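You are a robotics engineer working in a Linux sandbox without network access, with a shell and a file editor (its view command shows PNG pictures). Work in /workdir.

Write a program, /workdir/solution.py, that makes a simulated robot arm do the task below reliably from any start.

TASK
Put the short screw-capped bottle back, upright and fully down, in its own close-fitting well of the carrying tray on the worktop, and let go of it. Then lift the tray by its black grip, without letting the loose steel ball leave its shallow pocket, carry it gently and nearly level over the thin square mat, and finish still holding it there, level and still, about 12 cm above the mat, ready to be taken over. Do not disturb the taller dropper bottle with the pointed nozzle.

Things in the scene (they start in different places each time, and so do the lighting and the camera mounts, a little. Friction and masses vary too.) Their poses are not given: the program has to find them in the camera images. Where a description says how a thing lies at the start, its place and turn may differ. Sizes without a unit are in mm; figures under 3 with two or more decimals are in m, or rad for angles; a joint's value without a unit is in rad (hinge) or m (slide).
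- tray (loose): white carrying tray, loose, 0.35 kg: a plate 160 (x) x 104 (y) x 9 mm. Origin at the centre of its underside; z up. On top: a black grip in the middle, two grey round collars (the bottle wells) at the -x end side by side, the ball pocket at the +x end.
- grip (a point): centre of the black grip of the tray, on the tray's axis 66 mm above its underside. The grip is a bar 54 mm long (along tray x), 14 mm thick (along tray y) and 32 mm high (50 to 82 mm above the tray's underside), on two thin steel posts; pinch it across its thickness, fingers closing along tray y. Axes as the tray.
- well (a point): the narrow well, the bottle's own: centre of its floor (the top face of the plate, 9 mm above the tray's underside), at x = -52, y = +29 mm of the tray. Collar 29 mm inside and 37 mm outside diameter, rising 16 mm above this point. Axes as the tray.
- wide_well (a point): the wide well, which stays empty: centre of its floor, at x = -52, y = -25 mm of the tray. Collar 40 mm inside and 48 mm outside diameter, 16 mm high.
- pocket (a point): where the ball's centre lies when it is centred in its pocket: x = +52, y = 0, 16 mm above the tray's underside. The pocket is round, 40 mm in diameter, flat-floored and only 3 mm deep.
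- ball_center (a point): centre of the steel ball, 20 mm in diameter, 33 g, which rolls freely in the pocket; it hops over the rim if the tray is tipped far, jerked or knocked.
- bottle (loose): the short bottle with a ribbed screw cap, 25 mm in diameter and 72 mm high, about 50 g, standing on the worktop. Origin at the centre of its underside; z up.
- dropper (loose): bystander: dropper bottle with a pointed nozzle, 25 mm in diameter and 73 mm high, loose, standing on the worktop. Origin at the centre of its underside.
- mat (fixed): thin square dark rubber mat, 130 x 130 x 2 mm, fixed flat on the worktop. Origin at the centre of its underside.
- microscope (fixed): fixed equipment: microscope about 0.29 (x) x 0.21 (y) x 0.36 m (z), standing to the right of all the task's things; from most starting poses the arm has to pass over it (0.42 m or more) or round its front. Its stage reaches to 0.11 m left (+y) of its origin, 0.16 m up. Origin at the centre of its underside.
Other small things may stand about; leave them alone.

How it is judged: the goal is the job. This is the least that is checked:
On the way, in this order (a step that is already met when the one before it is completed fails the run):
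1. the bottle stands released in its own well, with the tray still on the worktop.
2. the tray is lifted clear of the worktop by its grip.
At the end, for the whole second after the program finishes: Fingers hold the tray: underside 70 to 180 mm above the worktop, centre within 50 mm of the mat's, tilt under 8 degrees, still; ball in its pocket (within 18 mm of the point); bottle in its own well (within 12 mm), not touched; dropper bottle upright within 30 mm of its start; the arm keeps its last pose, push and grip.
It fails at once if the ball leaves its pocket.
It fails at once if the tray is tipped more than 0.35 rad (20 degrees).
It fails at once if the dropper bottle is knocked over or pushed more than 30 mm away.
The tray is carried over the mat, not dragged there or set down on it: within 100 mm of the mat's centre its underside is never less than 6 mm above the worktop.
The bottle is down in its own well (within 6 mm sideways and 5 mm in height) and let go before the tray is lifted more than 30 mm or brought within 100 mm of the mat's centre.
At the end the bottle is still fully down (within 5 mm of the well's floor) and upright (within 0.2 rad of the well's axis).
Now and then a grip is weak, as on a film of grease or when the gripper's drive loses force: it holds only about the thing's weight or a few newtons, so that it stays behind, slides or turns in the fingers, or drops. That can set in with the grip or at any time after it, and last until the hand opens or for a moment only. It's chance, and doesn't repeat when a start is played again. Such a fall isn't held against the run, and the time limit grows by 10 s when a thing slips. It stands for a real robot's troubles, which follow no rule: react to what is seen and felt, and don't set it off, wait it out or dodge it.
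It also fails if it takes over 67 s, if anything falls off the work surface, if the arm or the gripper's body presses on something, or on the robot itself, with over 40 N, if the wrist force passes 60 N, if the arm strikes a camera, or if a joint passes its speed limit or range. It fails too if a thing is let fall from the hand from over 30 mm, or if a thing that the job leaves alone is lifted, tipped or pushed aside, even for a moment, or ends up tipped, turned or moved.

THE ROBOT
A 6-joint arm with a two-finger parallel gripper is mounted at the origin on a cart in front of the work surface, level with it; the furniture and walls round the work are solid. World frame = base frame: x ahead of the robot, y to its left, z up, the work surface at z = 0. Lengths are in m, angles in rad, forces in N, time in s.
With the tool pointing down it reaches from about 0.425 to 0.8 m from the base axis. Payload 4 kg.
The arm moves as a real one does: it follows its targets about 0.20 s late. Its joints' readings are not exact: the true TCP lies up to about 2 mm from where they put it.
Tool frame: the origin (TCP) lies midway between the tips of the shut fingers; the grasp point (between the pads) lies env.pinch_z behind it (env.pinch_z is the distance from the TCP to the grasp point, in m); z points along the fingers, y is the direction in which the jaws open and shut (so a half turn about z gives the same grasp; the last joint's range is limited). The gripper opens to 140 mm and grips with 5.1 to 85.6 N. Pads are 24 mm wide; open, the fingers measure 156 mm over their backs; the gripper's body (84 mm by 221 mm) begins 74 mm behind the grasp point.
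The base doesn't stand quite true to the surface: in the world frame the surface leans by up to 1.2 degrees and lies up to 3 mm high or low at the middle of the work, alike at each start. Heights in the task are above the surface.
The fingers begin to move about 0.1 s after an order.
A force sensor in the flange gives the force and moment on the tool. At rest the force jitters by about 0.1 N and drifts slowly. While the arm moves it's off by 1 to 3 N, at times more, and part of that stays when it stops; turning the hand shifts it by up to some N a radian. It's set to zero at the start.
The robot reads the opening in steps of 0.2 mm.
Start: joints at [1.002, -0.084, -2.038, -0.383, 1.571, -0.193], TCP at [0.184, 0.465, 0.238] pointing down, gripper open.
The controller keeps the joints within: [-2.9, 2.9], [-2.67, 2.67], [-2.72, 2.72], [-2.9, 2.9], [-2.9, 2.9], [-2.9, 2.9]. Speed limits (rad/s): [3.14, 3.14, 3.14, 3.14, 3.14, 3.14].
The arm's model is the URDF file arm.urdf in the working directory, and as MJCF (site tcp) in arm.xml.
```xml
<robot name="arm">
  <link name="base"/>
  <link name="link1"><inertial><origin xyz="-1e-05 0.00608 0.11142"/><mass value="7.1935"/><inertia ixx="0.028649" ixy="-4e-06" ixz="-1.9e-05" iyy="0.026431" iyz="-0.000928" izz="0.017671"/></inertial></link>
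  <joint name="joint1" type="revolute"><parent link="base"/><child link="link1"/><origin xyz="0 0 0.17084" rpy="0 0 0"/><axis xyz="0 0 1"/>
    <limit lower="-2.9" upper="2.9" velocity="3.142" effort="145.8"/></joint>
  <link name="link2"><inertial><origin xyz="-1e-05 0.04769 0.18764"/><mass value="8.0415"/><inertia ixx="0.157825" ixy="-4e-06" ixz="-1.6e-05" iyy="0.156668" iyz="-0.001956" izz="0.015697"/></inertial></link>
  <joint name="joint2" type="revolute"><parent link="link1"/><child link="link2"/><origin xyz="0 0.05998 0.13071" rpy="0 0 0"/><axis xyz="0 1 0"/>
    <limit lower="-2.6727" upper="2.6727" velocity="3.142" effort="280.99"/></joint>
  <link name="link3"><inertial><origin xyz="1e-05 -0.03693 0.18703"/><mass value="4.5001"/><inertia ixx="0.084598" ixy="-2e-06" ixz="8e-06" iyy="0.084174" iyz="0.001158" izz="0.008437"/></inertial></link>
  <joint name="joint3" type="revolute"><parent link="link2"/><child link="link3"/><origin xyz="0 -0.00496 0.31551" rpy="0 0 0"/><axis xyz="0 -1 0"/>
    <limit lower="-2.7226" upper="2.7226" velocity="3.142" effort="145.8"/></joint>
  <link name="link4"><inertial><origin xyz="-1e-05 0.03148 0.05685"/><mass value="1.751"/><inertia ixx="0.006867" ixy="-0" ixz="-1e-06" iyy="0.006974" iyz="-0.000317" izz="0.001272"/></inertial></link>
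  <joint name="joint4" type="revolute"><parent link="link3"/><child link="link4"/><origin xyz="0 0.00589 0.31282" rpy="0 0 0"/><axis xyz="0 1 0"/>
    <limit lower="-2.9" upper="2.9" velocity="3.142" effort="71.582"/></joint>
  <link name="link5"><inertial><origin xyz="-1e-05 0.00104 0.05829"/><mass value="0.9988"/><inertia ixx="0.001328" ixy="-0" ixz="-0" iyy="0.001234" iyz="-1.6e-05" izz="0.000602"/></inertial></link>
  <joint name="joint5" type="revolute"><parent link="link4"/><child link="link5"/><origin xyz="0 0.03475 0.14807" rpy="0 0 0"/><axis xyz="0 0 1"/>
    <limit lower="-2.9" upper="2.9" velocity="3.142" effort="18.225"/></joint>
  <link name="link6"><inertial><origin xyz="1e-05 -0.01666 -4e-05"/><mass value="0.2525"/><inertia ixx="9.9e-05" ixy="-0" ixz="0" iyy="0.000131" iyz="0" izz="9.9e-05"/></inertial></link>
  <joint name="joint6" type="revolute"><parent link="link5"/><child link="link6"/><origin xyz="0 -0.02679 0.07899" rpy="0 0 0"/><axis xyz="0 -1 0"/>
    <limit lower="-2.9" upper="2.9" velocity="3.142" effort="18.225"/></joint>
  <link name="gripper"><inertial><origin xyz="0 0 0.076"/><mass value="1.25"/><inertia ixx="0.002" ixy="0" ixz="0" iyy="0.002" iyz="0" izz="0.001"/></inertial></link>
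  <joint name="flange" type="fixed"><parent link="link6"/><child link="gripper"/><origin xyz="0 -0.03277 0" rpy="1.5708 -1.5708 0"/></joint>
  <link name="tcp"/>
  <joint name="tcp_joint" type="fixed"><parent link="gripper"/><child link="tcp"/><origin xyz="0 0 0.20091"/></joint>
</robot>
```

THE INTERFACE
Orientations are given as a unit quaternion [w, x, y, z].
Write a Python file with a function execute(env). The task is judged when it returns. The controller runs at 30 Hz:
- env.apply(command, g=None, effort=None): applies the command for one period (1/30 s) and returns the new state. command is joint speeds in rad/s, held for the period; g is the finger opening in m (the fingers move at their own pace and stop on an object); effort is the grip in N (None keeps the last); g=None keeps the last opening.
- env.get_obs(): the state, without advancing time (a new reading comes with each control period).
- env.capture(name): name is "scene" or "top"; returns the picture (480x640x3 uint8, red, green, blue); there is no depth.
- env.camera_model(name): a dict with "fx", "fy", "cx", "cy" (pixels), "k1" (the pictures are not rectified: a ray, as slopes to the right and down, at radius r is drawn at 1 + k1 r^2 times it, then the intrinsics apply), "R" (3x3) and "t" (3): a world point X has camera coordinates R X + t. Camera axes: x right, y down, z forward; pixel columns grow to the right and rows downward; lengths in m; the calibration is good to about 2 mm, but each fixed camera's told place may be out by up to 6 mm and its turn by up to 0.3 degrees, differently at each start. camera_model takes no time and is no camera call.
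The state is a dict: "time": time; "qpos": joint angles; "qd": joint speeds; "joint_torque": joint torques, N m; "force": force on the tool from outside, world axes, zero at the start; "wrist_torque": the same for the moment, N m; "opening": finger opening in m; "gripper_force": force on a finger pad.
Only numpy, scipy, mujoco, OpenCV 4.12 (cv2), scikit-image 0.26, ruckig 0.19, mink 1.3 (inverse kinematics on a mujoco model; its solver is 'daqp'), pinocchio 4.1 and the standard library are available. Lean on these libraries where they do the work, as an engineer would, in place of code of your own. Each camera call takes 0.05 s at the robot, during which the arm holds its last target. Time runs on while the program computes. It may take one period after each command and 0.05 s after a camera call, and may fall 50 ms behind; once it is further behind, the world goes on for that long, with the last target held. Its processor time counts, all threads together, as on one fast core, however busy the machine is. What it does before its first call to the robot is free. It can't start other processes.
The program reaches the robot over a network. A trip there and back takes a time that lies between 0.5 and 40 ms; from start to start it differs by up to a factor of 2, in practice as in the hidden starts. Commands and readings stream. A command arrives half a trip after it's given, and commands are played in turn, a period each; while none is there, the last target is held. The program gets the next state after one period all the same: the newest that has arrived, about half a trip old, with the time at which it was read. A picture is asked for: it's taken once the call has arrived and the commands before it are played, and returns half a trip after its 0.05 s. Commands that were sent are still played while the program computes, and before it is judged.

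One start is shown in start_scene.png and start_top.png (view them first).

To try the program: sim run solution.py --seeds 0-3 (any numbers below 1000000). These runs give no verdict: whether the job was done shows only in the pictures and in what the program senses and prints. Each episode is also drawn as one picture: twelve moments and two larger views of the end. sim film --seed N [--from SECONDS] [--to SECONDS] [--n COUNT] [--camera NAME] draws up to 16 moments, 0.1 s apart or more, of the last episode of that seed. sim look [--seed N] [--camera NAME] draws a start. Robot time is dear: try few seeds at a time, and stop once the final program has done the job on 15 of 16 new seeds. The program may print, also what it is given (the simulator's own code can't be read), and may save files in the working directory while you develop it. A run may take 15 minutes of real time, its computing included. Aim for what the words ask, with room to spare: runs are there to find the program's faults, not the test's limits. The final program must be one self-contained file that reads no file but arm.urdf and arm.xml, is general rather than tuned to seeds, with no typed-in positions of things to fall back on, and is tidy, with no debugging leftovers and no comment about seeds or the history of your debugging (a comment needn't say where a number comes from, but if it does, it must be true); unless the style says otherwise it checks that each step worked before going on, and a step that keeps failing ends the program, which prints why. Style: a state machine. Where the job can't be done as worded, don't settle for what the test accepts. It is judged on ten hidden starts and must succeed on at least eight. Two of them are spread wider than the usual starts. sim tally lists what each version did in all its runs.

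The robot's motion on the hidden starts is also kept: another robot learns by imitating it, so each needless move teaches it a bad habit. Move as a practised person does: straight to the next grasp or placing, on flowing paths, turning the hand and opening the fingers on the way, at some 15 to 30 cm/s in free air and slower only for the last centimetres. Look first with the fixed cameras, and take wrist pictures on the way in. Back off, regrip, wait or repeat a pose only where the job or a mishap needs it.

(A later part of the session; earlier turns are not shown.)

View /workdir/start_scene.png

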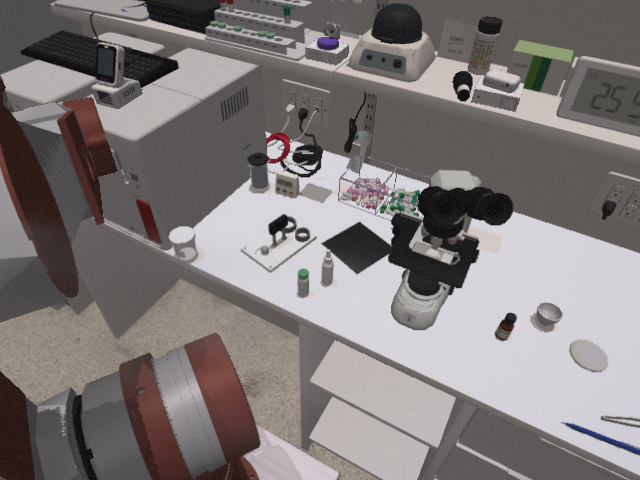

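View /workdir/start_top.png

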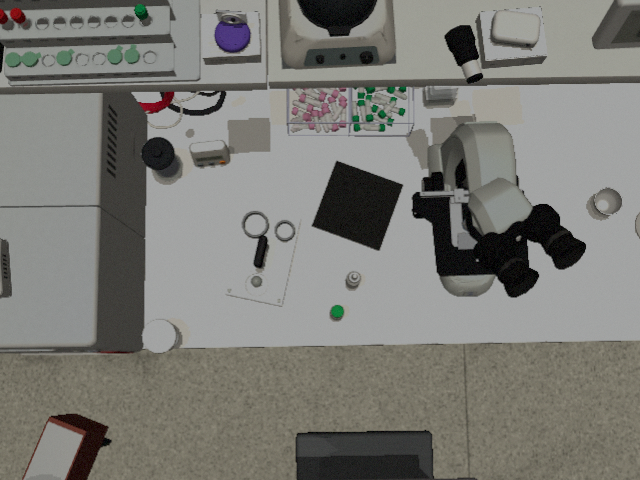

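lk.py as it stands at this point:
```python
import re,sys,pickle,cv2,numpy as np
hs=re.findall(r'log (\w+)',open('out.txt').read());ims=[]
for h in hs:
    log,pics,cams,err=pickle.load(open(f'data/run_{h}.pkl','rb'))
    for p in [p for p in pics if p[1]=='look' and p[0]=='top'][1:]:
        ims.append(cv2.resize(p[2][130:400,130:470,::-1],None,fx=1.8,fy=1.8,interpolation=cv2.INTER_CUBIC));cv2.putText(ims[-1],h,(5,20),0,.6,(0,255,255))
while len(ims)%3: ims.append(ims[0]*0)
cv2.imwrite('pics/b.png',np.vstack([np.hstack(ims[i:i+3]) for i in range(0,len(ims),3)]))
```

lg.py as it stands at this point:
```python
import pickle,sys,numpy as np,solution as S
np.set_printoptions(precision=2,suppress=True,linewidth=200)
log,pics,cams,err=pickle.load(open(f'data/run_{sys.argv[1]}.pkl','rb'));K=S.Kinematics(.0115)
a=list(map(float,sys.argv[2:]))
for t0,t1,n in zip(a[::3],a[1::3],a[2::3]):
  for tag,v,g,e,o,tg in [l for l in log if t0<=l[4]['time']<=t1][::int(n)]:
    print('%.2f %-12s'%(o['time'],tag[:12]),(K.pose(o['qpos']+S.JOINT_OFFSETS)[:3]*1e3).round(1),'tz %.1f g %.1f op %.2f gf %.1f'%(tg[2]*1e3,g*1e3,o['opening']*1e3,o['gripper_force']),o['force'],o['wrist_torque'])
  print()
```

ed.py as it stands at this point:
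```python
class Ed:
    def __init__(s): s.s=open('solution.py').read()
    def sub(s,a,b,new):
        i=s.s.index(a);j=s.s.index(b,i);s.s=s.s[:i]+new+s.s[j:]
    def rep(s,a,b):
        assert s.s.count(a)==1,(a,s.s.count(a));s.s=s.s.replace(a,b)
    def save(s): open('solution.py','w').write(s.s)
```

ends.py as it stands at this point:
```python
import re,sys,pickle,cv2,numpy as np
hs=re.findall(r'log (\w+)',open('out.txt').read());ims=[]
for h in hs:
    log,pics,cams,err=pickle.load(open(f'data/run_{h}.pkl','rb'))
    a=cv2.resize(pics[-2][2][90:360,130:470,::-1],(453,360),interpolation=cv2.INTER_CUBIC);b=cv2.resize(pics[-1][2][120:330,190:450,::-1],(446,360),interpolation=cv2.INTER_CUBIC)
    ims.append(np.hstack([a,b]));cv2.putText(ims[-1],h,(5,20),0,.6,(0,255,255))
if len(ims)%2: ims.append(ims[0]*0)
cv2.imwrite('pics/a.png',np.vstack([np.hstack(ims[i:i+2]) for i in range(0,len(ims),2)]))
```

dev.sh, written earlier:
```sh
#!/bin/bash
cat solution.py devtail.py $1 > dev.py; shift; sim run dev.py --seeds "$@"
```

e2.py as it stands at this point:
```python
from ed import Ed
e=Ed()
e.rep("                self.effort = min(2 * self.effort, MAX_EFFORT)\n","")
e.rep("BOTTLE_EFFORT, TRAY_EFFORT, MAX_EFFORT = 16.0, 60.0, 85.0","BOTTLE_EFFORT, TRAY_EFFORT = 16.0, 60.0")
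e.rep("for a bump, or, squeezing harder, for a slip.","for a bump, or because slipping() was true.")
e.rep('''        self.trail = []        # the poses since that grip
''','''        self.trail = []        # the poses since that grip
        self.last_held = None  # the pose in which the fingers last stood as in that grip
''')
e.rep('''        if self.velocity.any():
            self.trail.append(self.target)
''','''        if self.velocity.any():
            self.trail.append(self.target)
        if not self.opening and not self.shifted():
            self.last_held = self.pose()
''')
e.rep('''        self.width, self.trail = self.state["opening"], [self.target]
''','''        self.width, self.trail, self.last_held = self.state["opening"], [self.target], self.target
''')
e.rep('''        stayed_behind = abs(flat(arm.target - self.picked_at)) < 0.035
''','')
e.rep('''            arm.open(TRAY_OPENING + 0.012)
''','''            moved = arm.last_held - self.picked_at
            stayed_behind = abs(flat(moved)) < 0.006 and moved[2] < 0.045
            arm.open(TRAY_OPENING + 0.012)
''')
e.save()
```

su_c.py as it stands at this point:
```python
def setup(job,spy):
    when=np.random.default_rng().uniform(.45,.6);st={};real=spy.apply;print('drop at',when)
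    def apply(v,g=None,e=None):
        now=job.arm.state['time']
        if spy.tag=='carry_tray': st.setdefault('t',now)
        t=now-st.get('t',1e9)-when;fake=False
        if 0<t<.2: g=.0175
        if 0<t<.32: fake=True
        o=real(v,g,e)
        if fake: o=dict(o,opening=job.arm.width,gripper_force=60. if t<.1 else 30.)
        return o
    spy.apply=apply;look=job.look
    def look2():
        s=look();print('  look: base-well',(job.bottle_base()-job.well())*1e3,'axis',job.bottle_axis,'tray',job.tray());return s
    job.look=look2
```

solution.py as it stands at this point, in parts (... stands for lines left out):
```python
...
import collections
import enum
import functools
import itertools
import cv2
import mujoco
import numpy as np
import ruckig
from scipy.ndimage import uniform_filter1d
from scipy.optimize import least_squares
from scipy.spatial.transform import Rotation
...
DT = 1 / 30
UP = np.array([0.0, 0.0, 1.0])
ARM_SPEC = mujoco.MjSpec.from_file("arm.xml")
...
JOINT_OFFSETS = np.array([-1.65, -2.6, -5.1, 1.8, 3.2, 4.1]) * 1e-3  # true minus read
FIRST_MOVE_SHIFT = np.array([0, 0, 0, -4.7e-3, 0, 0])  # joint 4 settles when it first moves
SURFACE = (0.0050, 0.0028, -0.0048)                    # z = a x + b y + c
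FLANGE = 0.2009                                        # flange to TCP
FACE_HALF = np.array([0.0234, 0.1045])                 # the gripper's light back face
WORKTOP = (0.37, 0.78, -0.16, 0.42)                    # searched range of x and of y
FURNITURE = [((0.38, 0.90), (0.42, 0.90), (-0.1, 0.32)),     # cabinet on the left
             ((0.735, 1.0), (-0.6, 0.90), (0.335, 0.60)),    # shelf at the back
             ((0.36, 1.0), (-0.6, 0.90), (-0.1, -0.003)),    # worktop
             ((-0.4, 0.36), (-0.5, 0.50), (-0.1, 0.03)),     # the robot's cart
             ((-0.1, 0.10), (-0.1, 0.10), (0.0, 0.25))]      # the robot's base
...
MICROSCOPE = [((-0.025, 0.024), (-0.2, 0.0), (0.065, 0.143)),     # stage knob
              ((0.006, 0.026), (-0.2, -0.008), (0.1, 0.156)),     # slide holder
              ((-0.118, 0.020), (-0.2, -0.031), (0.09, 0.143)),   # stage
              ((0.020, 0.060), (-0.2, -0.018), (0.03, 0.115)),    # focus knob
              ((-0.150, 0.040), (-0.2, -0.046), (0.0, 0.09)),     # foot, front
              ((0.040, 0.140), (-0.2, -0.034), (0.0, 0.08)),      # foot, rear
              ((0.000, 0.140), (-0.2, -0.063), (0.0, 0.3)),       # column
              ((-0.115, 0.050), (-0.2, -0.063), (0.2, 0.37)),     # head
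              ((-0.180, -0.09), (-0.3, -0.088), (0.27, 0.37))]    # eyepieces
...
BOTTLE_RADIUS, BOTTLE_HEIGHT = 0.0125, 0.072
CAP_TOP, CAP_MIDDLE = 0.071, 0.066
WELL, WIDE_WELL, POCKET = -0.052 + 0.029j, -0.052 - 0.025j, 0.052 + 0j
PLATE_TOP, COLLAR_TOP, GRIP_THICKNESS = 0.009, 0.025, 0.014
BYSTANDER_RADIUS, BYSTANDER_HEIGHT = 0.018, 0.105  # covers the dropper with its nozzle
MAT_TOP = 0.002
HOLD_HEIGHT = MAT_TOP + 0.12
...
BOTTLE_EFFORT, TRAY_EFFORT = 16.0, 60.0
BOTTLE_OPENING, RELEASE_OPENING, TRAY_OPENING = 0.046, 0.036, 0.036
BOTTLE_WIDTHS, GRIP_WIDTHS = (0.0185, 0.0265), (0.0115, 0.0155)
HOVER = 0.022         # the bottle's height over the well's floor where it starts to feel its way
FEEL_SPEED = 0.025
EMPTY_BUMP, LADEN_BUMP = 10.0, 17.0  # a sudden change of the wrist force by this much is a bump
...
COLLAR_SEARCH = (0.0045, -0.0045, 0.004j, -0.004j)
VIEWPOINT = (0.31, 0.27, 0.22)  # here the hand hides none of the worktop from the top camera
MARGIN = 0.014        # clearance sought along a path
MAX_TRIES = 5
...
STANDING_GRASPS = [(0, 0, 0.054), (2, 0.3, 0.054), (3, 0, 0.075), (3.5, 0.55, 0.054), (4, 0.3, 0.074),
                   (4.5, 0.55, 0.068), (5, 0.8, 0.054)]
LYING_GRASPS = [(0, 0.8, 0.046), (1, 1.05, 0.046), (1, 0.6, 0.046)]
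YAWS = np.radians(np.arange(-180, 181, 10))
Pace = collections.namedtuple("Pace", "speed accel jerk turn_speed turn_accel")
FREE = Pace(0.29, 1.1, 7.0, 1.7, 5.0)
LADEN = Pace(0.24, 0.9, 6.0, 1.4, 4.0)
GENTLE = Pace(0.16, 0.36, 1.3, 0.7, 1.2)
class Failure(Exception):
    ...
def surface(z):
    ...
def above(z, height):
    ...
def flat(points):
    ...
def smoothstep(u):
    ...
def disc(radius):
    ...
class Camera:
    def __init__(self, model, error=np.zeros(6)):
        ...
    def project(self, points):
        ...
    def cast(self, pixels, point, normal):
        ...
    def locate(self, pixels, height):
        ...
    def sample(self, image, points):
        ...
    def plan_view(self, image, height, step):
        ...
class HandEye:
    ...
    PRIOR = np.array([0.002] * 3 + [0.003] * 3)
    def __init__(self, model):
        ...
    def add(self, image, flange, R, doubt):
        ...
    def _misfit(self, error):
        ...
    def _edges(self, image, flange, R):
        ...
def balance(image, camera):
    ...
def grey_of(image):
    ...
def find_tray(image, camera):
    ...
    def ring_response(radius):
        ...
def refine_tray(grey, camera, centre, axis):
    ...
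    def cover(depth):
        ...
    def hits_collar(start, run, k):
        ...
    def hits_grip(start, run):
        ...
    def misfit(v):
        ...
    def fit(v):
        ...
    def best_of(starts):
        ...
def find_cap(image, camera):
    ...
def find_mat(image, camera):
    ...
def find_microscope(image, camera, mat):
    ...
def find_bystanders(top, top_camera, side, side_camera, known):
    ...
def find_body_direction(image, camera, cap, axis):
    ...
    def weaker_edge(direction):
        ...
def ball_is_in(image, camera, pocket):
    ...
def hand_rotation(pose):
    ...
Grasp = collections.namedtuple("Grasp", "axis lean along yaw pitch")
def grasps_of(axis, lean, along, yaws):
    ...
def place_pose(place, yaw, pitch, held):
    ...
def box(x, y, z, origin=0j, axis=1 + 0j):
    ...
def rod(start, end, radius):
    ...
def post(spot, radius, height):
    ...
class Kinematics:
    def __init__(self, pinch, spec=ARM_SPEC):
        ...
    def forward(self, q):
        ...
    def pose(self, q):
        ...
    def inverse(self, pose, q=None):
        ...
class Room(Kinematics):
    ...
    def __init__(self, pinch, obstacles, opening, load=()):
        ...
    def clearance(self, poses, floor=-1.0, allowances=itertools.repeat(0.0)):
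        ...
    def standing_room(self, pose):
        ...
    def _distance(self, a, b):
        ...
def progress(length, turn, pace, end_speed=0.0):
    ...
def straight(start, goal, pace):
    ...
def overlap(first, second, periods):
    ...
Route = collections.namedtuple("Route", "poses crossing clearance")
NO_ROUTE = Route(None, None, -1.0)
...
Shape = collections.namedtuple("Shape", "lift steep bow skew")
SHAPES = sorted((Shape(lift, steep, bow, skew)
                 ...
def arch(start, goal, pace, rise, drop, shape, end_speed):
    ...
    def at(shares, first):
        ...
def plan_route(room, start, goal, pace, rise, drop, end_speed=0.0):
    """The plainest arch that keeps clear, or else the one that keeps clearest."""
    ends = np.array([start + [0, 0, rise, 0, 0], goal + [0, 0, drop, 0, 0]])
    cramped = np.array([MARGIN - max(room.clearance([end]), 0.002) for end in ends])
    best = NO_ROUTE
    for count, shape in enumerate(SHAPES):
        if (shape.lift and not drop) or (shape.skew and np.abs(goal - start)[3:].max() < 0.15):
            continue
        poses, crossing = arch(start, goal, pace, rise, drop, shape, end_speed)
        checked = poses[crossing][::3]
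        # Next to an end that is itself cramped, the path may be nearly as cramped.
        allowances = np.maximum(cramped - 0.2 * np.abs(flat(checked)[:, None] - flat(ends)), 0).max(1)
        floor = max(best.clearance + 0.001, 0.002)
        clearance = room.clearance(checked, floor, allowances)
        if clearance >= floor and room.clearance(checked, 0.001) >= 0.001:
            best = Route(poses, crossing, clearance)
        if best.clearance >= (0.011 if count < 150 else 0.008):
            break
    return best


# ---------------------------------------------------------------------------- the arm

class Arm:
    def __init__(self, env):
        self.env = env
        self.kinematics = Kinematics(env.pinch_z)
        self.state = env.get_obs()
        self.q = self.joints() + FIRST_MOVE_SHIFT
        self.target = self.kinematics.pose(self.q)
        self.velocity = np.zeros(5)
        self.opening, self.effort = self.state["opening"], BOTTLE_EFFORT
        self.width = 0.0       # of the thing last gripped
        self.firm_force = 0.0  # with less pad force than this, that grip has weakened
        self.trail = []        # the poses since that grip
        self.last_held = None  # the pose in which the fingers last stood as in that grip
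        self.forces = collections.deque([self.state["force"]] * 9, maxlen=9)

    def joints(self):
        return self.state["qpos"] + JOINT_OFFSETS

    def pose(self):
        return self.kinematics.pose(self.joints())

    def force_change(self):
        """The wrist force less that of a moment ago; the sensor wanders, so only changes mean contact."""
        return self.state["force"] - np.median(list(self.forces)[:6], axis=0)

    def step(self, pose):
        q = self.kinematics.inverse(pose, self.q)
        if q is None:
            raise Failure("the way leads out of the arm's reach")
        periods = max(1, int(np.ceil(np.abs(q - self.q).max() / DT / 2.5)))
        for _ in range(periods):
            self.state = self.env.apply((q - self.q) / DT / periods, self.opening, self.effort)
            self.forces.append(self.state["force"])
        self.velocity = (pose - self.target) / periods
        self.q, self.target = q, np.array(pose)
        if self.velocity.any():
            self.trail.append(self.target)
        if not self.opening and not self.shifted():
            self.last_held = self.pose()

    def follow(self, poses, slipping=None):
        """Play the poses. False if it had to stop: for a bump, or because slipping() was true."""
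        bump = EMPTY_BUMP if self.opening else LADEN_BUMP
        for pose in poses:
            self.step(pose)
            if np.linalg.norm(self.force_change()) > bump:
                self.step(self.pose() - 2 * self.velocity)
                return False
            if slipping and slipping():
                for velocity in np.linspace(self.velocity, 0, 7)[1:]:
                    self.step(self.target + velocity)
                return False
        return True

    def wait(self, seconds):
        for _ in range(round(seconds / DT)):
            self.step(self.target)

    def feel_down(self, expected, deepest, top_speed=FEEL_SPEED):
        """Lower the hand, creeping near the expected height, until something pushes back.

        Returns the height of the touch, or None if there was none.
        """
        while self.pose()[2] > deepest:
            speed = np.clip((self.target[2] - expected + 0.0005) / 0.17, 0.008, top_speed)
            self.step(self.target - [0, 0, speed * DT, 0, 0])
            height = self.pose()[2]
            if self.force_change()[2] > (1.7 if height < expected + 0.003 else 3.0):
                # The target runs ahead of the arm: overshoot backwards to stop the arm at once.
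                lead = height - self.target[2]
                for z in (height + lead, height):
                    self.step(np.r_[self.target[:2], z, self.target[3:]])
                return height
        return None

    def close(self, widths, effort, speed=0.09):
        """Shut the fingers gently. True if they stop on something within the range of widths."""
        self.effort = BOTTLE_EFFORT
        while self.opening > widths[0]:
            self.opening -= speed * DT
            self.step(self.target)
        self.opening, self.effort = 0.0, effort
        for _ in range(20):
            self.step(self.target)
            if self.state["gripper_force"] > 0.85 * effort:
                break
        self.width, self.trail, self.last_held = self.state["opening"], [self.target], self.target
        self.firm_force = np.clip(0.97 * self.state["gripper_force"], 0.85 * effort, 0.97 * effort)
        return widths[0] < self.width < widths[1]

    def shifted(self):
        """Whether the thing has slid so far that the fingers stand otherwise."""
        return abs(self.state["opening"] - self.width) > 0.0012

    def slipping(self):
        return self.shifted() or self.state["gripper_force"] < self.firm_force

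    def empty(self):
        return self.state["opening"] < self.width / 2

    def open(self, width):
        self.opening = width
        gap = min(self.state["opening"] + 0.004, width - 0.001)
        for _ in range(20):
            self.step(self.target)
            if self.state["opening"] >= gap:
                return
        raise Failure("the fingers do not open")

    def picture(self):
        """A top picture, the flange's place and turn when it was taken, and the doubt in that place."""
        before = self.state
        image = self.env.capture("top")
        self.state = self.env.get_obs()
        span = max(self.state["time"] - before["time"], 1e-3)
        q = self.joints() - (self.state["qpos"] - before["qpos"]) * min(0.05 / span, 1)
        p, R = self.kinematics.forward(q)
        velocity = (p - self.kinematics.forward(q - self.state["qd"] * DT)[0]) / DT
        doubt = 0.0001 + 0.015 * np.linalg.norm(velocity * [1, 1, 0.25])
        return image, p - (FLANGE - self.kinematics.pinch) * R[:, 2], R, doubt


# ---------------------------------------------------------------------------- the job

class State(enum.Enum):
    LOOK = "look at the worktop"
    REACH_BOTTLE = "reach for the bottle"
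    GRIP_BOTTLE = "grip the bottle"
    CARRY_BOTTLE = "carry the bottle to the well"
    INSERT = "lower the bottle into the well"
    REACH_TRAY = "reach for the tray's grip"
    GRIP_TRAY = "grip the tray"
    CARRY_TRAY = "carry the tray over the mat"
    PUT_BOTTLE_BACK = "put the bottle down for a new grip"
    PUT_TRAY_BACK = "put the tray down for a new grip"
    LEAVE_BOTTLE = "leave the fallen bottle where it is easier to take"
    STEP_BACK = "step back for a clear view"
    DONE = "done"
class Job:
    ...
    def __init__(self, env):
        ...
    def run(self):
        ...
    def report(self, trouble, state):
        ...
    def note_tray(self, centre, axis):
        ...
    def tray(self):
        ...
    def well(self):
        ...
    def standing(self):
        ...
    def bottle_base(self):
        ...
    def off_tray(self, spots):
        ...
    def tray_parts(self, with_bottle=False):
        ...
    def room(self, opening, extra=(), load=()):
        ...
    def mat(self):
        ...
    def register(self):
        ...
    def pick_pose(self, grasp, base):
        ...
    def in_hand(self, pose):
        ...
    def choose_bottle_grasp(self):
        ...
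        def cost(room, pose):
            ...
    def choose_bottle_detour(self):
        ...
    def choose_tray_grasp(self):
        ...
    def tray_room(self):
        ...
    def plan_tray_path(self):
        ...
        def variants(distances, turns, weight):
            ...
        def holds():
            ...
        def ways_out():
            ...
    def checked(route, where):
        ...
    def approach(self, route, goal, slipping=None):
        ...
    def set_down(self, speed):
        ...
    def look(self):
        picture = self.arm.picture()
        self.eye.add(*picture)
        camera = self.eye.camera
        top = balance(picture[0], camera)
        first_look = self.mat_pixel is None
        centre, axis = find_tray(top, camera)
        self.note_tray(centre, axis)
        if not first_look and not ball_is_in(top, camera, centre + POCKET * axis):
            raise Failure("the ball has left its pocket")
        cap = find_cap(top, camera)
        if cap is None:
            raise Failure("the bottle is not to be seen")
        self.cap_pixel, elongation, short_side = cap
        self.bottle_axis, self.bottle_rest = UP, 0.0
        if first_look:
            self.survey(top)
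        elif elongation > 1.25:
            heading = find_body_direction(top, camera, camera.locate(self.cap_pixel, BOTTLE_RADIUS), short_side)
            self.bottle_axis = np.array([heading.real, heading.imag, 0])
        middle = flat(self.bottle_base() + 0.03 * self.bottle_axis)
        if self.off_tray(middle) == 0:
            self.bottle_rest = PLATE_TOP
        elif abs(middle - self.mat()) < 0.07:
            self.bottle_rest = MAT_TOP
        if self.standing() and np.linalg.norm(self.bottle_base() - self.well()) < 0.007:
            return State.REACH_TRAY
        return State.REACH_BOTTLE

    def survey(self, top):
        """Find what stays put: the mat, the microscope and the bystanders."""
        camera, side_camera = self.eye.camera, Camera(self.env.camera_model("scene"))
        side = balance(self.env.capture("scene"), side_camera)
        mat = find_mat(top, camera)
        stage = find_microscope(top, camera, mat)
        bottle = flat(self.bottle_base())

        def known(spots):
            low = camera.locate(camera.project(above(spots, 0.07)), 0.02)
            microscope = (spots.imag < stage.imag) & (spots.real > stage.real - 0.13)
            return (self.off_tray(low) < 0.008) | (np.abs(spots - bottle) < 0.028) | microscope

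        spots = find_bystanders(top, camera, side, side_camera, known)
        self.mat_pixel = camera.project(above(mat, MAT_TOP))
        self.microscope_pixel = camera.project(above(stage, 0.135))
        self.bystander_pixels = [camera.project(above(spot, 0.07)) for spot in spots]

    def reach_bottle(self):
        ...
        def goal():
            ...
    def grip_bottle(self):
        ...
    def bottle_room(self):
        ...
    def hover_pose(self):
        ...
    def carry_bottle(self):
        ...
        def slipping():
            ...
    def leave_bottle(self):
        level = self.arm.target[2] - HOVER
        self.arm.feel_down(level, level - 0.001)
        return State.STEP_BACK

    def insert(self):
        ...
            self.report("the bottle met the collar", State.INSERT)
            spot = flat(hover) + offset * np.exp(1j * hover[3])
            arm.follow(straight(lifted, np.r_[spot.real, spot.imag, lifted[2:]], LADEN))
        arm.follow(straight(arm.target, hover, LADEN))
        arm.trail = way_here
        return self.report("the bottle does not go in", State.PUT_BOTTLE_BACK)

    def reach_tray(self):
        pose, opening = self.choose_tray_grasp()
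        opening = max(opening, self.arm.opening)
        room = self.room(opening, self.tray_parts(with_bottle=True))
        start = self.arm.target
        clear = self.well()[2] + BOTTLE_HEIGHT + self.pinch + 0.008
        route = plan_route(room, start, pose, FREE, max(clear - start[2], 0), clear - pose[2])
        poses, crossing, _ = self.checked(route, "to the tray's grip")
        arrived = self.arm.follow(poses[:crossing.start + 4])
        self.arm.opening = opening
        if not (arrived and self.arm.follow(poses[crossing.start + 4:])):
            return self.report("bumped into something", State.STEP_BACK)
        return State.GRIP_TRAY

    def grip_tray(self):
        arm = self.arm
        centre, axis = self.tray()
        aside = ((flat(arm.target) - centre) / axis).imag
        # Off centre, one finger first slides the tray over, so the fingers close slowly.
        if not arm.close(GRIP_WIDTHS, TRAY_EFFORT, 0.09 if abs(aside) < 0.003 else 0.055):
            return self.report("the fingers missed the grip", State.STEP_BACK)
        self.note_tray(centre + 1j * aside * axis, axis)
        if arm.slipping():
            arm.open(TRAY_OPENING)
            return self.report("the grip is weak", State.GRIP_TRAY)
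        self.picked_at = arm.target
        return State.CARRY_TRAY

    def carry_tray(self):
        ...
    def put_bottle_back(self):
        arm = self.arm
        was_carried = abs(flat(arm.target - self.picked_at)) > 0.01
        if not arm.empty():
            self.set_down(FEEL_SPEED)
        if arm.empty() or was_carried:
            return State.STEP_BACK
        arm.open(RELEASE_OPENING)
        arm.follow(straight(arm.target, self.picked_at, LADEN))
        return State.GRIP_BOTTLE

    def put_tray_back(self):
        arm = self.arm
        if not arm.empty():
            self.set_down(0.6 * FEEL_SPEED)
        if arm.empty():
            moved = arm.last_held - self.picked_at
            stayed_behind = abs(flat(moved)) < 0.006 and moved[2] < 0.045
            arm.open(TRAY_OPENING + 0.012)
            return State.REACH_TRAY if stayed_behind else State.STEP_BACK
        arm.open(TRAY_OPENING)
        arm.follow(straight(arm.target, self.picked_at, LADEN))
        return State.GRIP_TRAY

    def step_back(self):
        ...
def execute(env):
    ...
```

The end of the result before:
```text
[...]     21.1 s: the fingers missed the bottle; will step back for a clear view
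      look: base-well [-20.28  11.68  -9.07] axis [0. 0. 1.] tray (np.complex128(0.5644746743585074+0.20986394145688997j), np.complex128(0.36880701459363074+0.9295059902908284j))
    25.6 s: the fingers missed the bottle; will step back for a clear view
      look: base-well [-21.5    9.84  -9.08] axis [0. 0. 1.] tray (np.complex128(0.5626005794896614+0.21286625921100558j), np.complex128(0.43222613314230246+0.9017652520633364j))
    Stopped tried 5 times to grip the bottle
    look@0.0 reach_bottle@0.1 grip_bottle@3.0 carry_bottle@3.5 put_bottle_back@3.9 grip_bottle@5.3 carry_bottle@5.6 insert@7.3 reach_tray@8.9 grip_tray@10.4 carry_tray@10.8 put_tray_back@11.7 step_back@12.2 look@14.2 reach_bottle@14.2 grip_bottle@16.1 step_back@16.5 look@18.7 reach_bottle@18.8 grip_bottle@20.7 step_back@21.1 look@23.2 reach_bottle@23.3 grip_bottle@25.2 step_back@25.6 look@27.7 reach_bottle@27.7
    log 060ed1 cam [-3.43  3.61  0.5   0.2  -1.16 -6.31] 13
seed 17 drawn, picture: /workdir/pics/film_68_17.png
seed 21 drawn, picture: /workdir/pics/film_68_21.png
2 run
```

```bash
cd /workdir && python lk.py; python lg.py 060ed1 11.2 12.2 1 | cut -c1-110; python lg.py 25ecdd 10.6 11.6 1 | cut -c1-110
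```

View /workdir/pics/b.png

```text
11.20 carry_tray   [566.6 203.5  61.6] tz 68.3 g 0.0 op 13.69 gf 60.0 [ 1.12  0.49 -2.25] [-0.03 -0.36  0.  ]
11.23 carry_tray   [565.9 203.4  61.8] tz 70.7 g 0.0 op 13.69 gf 60.0 [ 0.41  0.54 -4.78] [ 0.01 -0.14 -0.01]
11.27 carry_tray   [565.  203.3  62.3] tz 73.5 g 0.0 op 13.69 gf 60.0 [ 0.44  0.26 -5.71] [ 0.01  0.04 -0.  ]
11.30 carry_tray   [564.4 203.3  63.3] tz 76.8 g 0.0 op 13.69 gf 60.0 [ 0.28  0.23 -7.1 ] [-0.01  0.09  0.  ]
11.33 carry_tray   [564.4 203.3  65.2] tz 80.4 g 0.0 op 13.69 gf 60.0 [-0.1   0.55 -6.62] [ 0.04  0.05 -0.01]
11.37 carry_tray   [564.6 203.2  67.9] tz 84.4 g 0.0 op 13.69 gf 60.0 [ 1.    0.55 -6.03] [ 0.   -0.02 -0.  ]
11.40 carry_tray   [565.  203.2  71. ] tz 88.7 g 0.0 op 13.69 gf 60.0 [ 0.1   0.57 -5.53] [-0.   -0.04 -0.01]
11.43 carry_tray   [565.3 203.4  74.5] tz 93.2 g 17.5 op 13.69 gf 60.0 [-0.14  0.25 -5.77] [ 0.02 -0.04  0.  ]
11.47 carry_tray   [565.6 203.5  78.3] tz 98.0 g 17.5 op 13.69 gf 60.0 [-0.25  1.26 -6.12] [ 0.02 -0.    0.01]
11.50 carry_tray   [565.9 203.5  82.3] tz 103.0 g 17.5 op 13.69 gf 60.0 [-0.97  1.06 -6.26] [ 0.05 -0.05 -0.01
11.53 carry_tray   [566.5 203.6  87.1] tz 108.1 g 17.5 op 15.36 gf 0.0 [ 0.06  1.11 -1.69] [-0.02  0.04 -0.  ]
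11.57 carry_tray   [567.3 203.7  92.4] tz 113.3 g 17.5 op 16.46 gf 0.0 [0.36 0.82 0.15] [-0.01 -0.04 -0.  ]
11.60 carry_tray   [567.8 203.7  97.7] tz 117.7 g 17.5 op 17.02 gf 0.0 [0.04 2.04 1.24] [ 0.01 -0.02 -0.  ]
11.63 carry_tray   [567.8 203.5 102.6] tz 121.1 g 0.0 op 17.20 gf 0.0 [0.15 0.34 0.08] [ 0.02 -0.    0.  ]
11.67 carry_tray   [567.8 203.2 107.1] tz 123.8 g 0.0 op 17.39 gf 0.0 [ 0.42  0.47 -1.01] [-0.    0.02 -0.01]
11.70 carry_tray   [567.7 202.8 111.5] tz 125.5 g 0.0 op 17.39 gf 0.0 [ 1.27  0.59 -0.29] [-0.01  0.03  0.  ]
11.73 carry_tray   [567.8 202.4 115.5] tz 126.4 g 0.0 op 14.98 gf 0.0 [0.23 0.33 0.03] [-0.    0.02  0.01]
11.77 put_tray_bac [567.8 202.  119.1] tz 126.4 g 0.0 op 9.99 gf 0.0 [0.34 0.15 1.04] [-0.02  0.02 -0.  ]
11.80 put_tray_bac [567.8 201.8 121.8] tz 126.4 g 0.0 op 5.00 gf 0.0 [ 0.25 -0.26  1.9 ] [-0.  0. -0.]
11.83 put_tray_bac [567.7 201.5 123.7] tz 126.3 g 0.0 op 2.40 gf 0.0 [0.55 0.22 1.28] [-0.02  0.   -0.01]
11.87 put_tray_bac [567.4 201.1 124.7] tz 126.2 g 0.0 op 1.29 gf 0.0 [0.01 0.14 0.95] [-0.02  0.01 -0.01]
11.90 put_tray_bac [566.9 200.8 125. ] tz 126.1 g 0.0 op 0.55 gf 0.0 [0.03 0.16 0.08] [-0.02  0.02 -0.  ]
11.93 put_tray_bac [566.4 200.5 125.1] tz 126.1 g 0.0 op 0.37 gf 0.0 [ 0.2  -0.01 -0.16] [-0.01  0.02  0.  ]
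11.97 put_tray_bac [566.1 200.3 125. ] tz 126.0 g 0.0 op 0.37 gf 0.0 [0.18 0.17 0.35] [-0.01  0.03 -0.01]
12.00 put_tray_bac [565.9 200.2 124.9] tz 126.0 g 0.0 op 0.37 gf 0.0 [ 0.18  0.14 -0.12] [-0.01  0.03  0.  ]
12.03 put_tray_bac [565.8 200.  125. ] tz 126.0 g 48.0 op 0.37 gf 0.0 [0.34 0.58 0.14] [-0.02  0.03  0.02]
12.07 put_tray_bac [565.8 200.  125.1] tz 126.0 g 48.0 op 0.37 gf 0.0 [0.46 0.22 0.16] [-0.01  0.02  0.  ]
12.10 put_tray_bac [565.8 199.9 125.2] tz 126.0 g 48.0 op 0.37 gf 0.0 [0.58 0.35 0.15] [-0.01  0.01  0.  ]
12.13 put_tray_bac [565.8 199.9 125.3] tz 126.0 g 48.0 op 2.96 gf 0.0 [ 0.59  0.09 -0.15] [-0.01  0.02 -0.  ]
12.17 put_tray_bac [565.8 199.9 125.4] tz 126.0 g 48.0 op 7.96 gf 0.0 [ 0.43  0.25 -0.11] [-0.01  0.01  0.  ]
12.20 step_back    [565.8 199.8 125.5] tz 126.0 g 36.0 op 14.24 gf 0.0 [ 0.32  0.58 -0.17] [-0.01  0.01 -0.01]

10.62 carry_tray   [533.7 289.   62.5] tz 73.7 g 0.0 op 13.69 gf 60.0 [ 1.96 -0.18 -5.21] [0.01 0.09 0.07]
10.66 carry_tray   [533.2 288.8  63.6] tz 77.0 g 0.0 op 13.69 gf 60.0 [ 1.85 -0.77 -5.62] [-0.04  0.13  0.09]
10.69 carry_tray   [533.  288.7  65.4] tz 80.6 g 0.0 op 13.69 gf 60.0 [ 1.88 -1.   -6.02] [-0.    0.09  0.08]
10.72 carry_tray   [533.2 288.7  68. ] tz 84.6 g 17.5 op 13.69 gf 60.0 [ 2.59 -0.14 -4.55] [-0.03  0.06  0.09]
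10.76 carry_tray   [533.5 288.8  71.1] tz 88.9 g 17.5 op 13.69 gf 60.0 [ 2.5  -0.17 -4.74] [-0.02  0.06  0.08]
10.79 carry_tray   [533.8 289.   74.6] tz 93.5 g 17.5 op 13.69 gf 60.0 [ 2.09 -0.01 -5.19] [0.03 0.04 0.08]
10.82 carry_tray   [534.3 289.2  78.7] tz 98.4 g 17.5 op 15.36 gf 0.0 [ 1.36 -0.2  -0.58] [-0.02  0.12  0.08]
10.86 carry_tray   [535.4 289.5  83.7] tz 103.4 g 17.5 op 16.46 gf 0.0 [ 2.63 -1.24 -0.34] [0.04 0.06 0.08]
10.89 carry_tray   [536.2 289.8  88.8] tz 107.5 g 17.5 op 17.02 gf 0.0 [2.07 0.08 1.25] [0.03 0.05 0.08]
10.93 carry_tray   [536.6 289.9  93.5] tz 110.9 g 0.0 op 17.20 gf 0.0 [ 2.22 -0.34  1.35] [0.01 0.07 0.09]
10.96 carry_tray   [536.7 290.   97.8] tz 113.4 g 0.0 op 17.39 gf 0.0 [1.9  0.3  1.51] [-0.    0.1   0.09]
10.99 carry_tray   [536.7 289.9 101.8] tz 115.0 g 0.0 op 17.39 gf 0.0 [ 2.2  -0.16 -0.01] [0.04 0.12 0.09]
11.03 carry_tray   [536.9 289.7 105.6] tz 115.9 g 0.0 op 14.98 gf 0.0 [2.7  0.4  0.61] [-0.01  0.11  0.09]
11.06 put_tray_bac [537.2 289.6 108.9] tz 115.9 g 0.0 op 9.99 gf 0.0 [3.11 0.12 1.48] [-0.01  0.11  0.1 ]
11.09 put_tray_bac [537.4 289.4 111.4] tz 115.9 g 0.0 op 5.00 gf 0.0 [3.33 0.47 1.18] [-0.01  0.1   0.1 ]
11.12 put_tray_bac [537.4 289.2 113.2] tz 115.8 g 0.0 op 2.40 gf 0.0 [ 3.26 -0.35  0.82] [0.01 0.1  0.11]
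11.16 put_tray_bac [537.2 288.8 114.1] tz 115.7 g 0.0 op 1.29 gf 0.0 [ 2.67 -0.47  0.66] [0.01 0.08 0.09]
11.19 put_tray_bac [536.8 288.6 114.5] tz 115.7 g 0.0 op 0.55 gf 0.0 [ 2.44 -0.59  0.2 ] [0.   0.08 0.07]
11.22 put_tray_bac [536.5 288.3 114.6] tz 115.6 g 0.0 op 0.37 gf 0.0 [ 2.14 -0.62  0.26] [-0.01  0.09  0.08]
11.26 put_tray_bac [536.2 288.  114.5] tz 115.6 g 0.0 op 0.37 gf 0.0 [ 2.32 -0.32  0.21] [-0.01  0.09  0.09]
11.29 put_tray_bac [536.1 287.9 114.5] tz 115.6 g 0.0 op 0.37 gf 0.0 [ 2.69 -0.52 -0.14] [-0.01  0.11  0.09]
11.32 put_tray_bac [536.  287.8 114.5] tz 115.6 g 48.0 op 0.37 gf 0.0 [ 2.8  -0.62  0.19] [-0.   0.1  0.1]
11.36 put_tray_bac [536.  287.7 114.6] tz 115.6 g 48.0 op 0.37 gf 0.0 [ 2.55 -0.45  0.12] [-0.    0.1   0.09]
11.39 put_tray_bac [536.1 287.6 114.7] tz 115.6 g 48.0 op 0.37 gf 0.0 [ 2.32 -0.82 -0.09] [0.01 0.09 0.09]
11.43 put_tray_bac [536.1 287.6 114.8] tz 115.6 g 48.0 op 2.96 gf 0.0 [ 2.5  -0.85 -0.39] [0.02 0.09 0.09]
11.46 put_tray_bac [536.2 287.6 115. ] tz 115.6 g 48.0 op 7.96 gf 0.0 [ 2.73 -0.92  0.09] [0.02 0.09 0.1 ]
11.49 reach_tray   [536.2 287.6 115. ] tz 115.6 g 48.0 op 14.24 gf 0.0 [ 2.36 -0.73  0.17] [0.02 0.09 0.09]
11.53 reach_tray   [536.2 287.6 115.1] tz 115.6 g 48.0 op 21.09 gf 0.0 [ 2.31 -0.49 -0.11] [0.01 0.1  0.09]
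11.56 reach_tray   [536.2 287.6 115.2] tz 115.5 g 48.0 op 28.30 gf 0.0 [ 2.32 -0.8   0.12] [0.01 0.1  0.1 ]
11.59 reach_tray   [536.3 287.6 115.2] tz 115.3 g 48.0 op 35.52 gf 0.0 [ 2.56 -0.65  0.12] [0.01 0.09 0.1 ]
```

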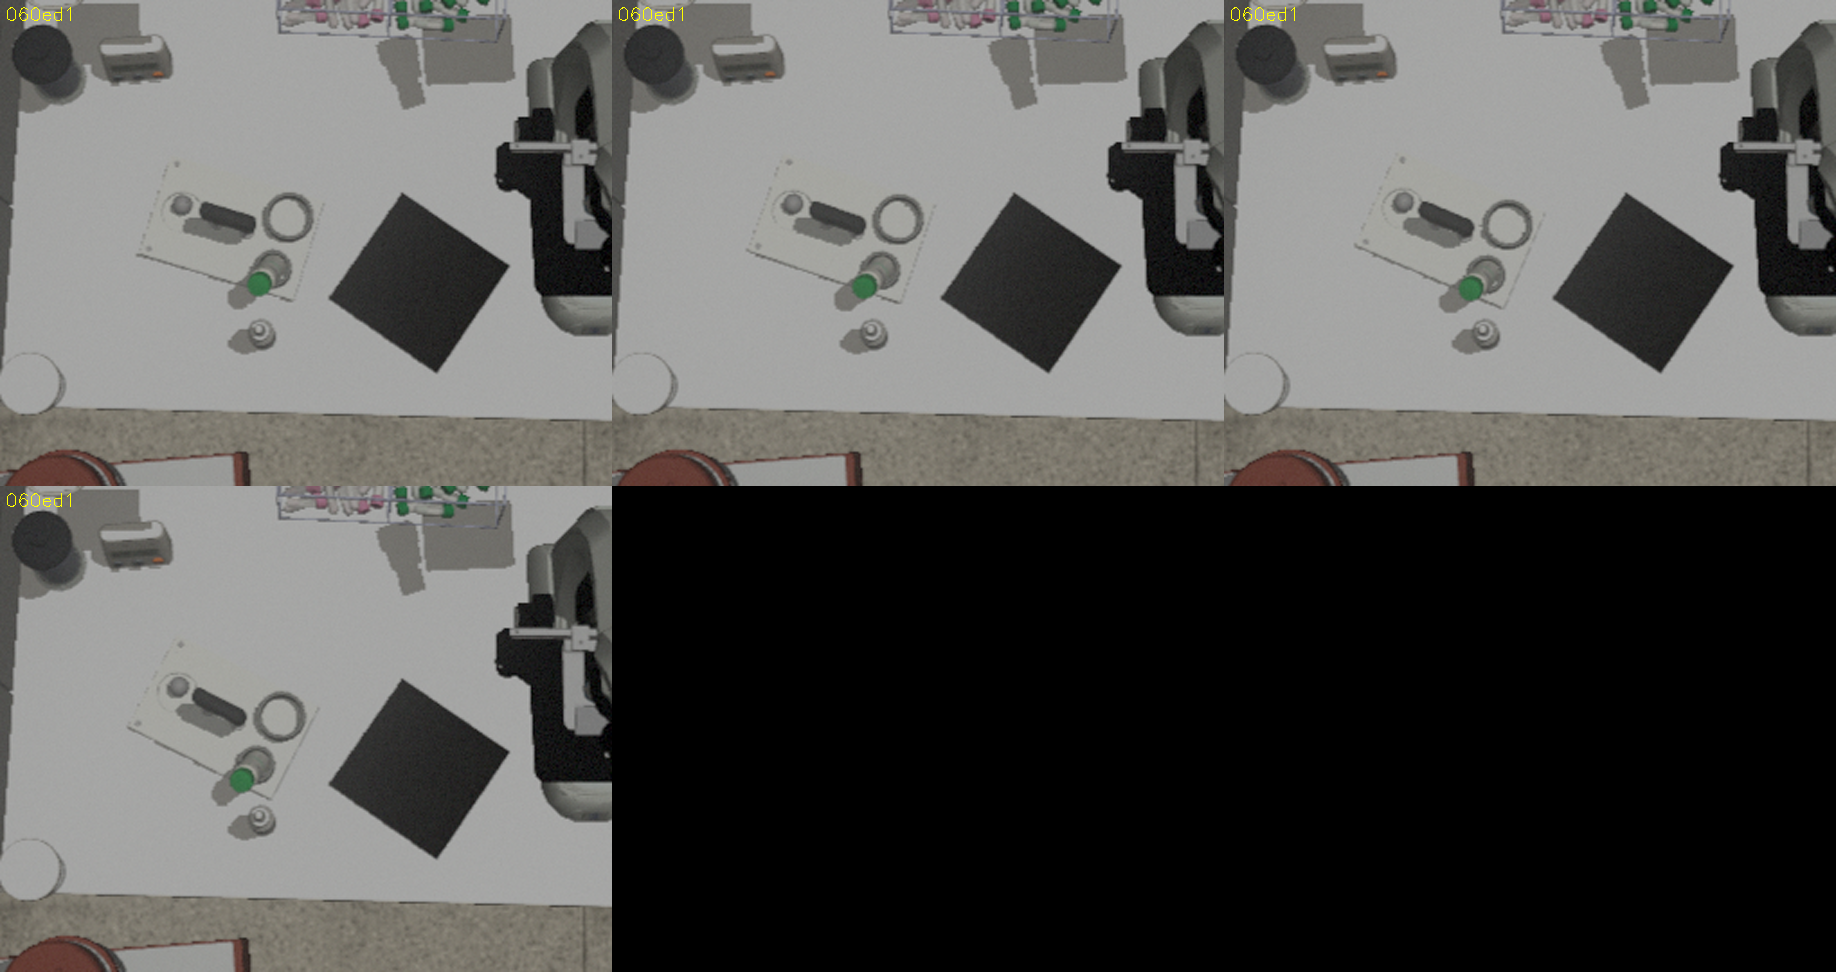

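```bash
cd /workdir && cat > e4.py <<'E'
from ed import Ed
e=Ed()
e.rep('''        self.last_held = None  # the pose in which the fingers last stood as in that grip
''','')
e.rep('''        if not self.opening and not self.shifted():
            self.last_held = self.pose()
''','')
e.rep('''self.width, self.trail, self.last_held = self.state["opening"], [self.target], self.target''','''self.width, self.trail = self.state["opening"], [self.target]''')
e.sub("            moved = arm.last_held","        arm.open(TRAY_OPENING)\n        arm.follow(straight","            return State.STEP_BACK\n")
e.rep('''    LEAVE_BOTTLE = "leave''','''    RIGHT_BOTTLE = "set the leaning bottle upright"
    LEAVE_BOTTLE = "leave''')
e.sub("        if self.standing() and np.linalg.norm(self.bottle_base()","    def survey(",'''        off_well = abs(flat(self.bottle_base() - self.well()))
        if first_look or not self.standing() or off_well > 0.029:
            return State.REACH_BOTTLE
        return State.REACH_TRAY if off_well < 0.007 else State.RIGHT_BOTTLE

''')
e.rep('''    def reach_tray(self):
''','''    def right_bottle(self):
        """A jolt can leave the bottle leaning on its collar; fingers that close over the well push it upright."""
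        arm, well = self.arm, self.well()
        cap = self.bottle_base() + CAP_TOP * UP
        lean = flat(cap - well)
        opening = RELEASE_OPENING + 2 * abs(lean)
        room = self.room(opening, self.tray_parts())
        poses = (np.r_[well + height * UP, np.angle(lean) + turn + askew, 0]
                 for askew in (0, 0.25, -0.25, 0.5, -0.5) for height in (0.056, 0.074)
                 for turn in sorted(np.pi * np.arange(-1.5, 2), key=lambda t: abs(np.angle(lean) + t - arm.target[3])))
        pose = next(filter(room.standing_room, poses), None)
        if pose is None:
            raise Failure("there is no room for the hand at the leaning bottle")
        room = self.room(opening, [rod(well, cap, BOTTLE_RADIUS), *self.tray_parts()])
        route = self.checked(plan_route(room, arm.target, pose, FREE, 0, 0.05), "to the leaning bottle")
        arm.opening = opening
        if not (arm.follow(route.poses) and arm.close(BOTTLE_WIDTHS, BOTTLE_EFFORT, 0.055)):
            return self.report("the bottle did not come upright", State.STEP_BACK)
        arm.open(RELEASE_OPENING)
        return State.REACH_TRAY

    def reach_tray(self):
''')
e.save()
E
python e4.py; sed -i 's/uniform(.45,.6)/uniform(.57,.62)/' su_c.py
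./dev.sh su_c.py 21,23,24 | tee out.txt; python ends.py; python lk.py
```

```text
seed 21: ran (18.97 s, 0.3 s of it while the program computed)
  peaks (forces smoothed over 0.04 s; joint_speed as a share of its limit): {'wrist_N': 6.0, 'joint_speed': 0.51}
  printed:
    drop at 0.5758829915674867
      look: base-well [ -77.88 -102.14   -9.68] axis [0. 0. 1.] tray (np.complex128(0.568771027758362+0.20239904861484853j), np.complex128(0.2824245762293323+0.9592895072613283j))
    9.5 s: the tray is not held firmly; will put the tray down for a new grip
      look: base-well [-0.69  0.34 -0.  ] axis [0. 0. 1.] tray (np.complex128(0.5686724313888327+0.2049673206240959j), np.complex128(0.2888663011595765+0.9573694480472964j))
    DONE
    look@0.0 reach_bottle@0.1 grip_bottle@3.0 carry_bottle@3.5 insert@5.2 reach_tray@6.7 grip_tray@8.2 carry_tray@8.6 put_tray_back@9.5 step_back@9.8 look@11.9 reach_tray@12.0 grip_tray@13.9 carry_tray@14.3
    log 060ed1 cam [-2.62  2.84  0.17 -0.64 -2.05 -6.35] 5
seed 23: ran (13.93 s, 0.33 s of it while the program computed)
  peaks (forces smoothed over 0.04 s; joint_speed as a share of its limit): {'wrist_N': 6.47, 'joint_speed': 0.48}
  printed:
    drop at 0.5899031623734862
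      look: base-well [-147.79 -172.44  -10.22] axis [0. 0. 1.] tray (np.complex128(0.610988917857469+0.21117610487788718j), np.complex128(0.897047966867034-0.44193319081024063j))
    9.8 s: the tray is not held firmly; will put the tray down for a new grip
      look: base-well [-39.03 122.61   4.02] axis [0.94 0.35 0.  ] tray (np.complex128(0.6113728758483691+0.214492405391021j), np.complex128(0.9002150070731426-0.4354456809296674j))
    Stopped there is no room for the hand at the bottle or at the well
    look@0.0 reach_bottle@0.1 grip_bottle@2.8 carry_bottle@3.3 insert@5.4 reach_tray@7.0 grip_tray@8.5 carry_tray@8.9 put_tray_back@9.8 step_back@10.1 look@12.4 reach_bottle@12.4
    log eabed6 cam [ 1.28  1.86  4.16  1.22  1.16 -0.06] 5
seed 24: ran (19.62 s, 0.31 s of it while the program computed)
  peaks (forces smoothed over 0.04 s; joint_speed as a share of its limit): {'wrist_N': 5.75, 'joint_speed': 0.32}
  printed:
    drop at 0.6014215192684665
      look: base-well [-131.95 -115.57   -9.98] axis [0. 0. 1.] tray (np.complex128(0.5473699529627923+0.050353992628895j), np.complex128(0.29977574191911943-0.9540096983557566j))
    10.0 s: the tray is not held firmly; will put the tray down for a new grip
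      look: base-well [-0.9   0.39 -0.  ] axis [0. 0. 1.] tray (np.complex128(0.5503618957041546+0.047021056880132535j), np.complex128(0.2994911199761086-0.9540990876504684j))
    DONE
    look@0.0 reach_bottle@0.1 grip_bottle@3.2 carry_bottle@3.6 insert@5.6 reach_tray@7.1 grip_tray@8.6 carry_tray@9.0 put_tray_back@10.0 step_back@10.3 look@12.6 reach_tray@12.7 grip_tray@14.8 carry_tray@15.2
    log 7f5f99 cam [-1.71 -1.2  -2.06  3.22 -5.47  1.29] 5
seed 21 drawn, picture: /workdir/pics/film_71_21.png
seed 23 drawn, picture: /workdir/pics/film_71_23.png
seed 24 drawn, picture: /workdir/pics/film_71_24.png
3 run
```

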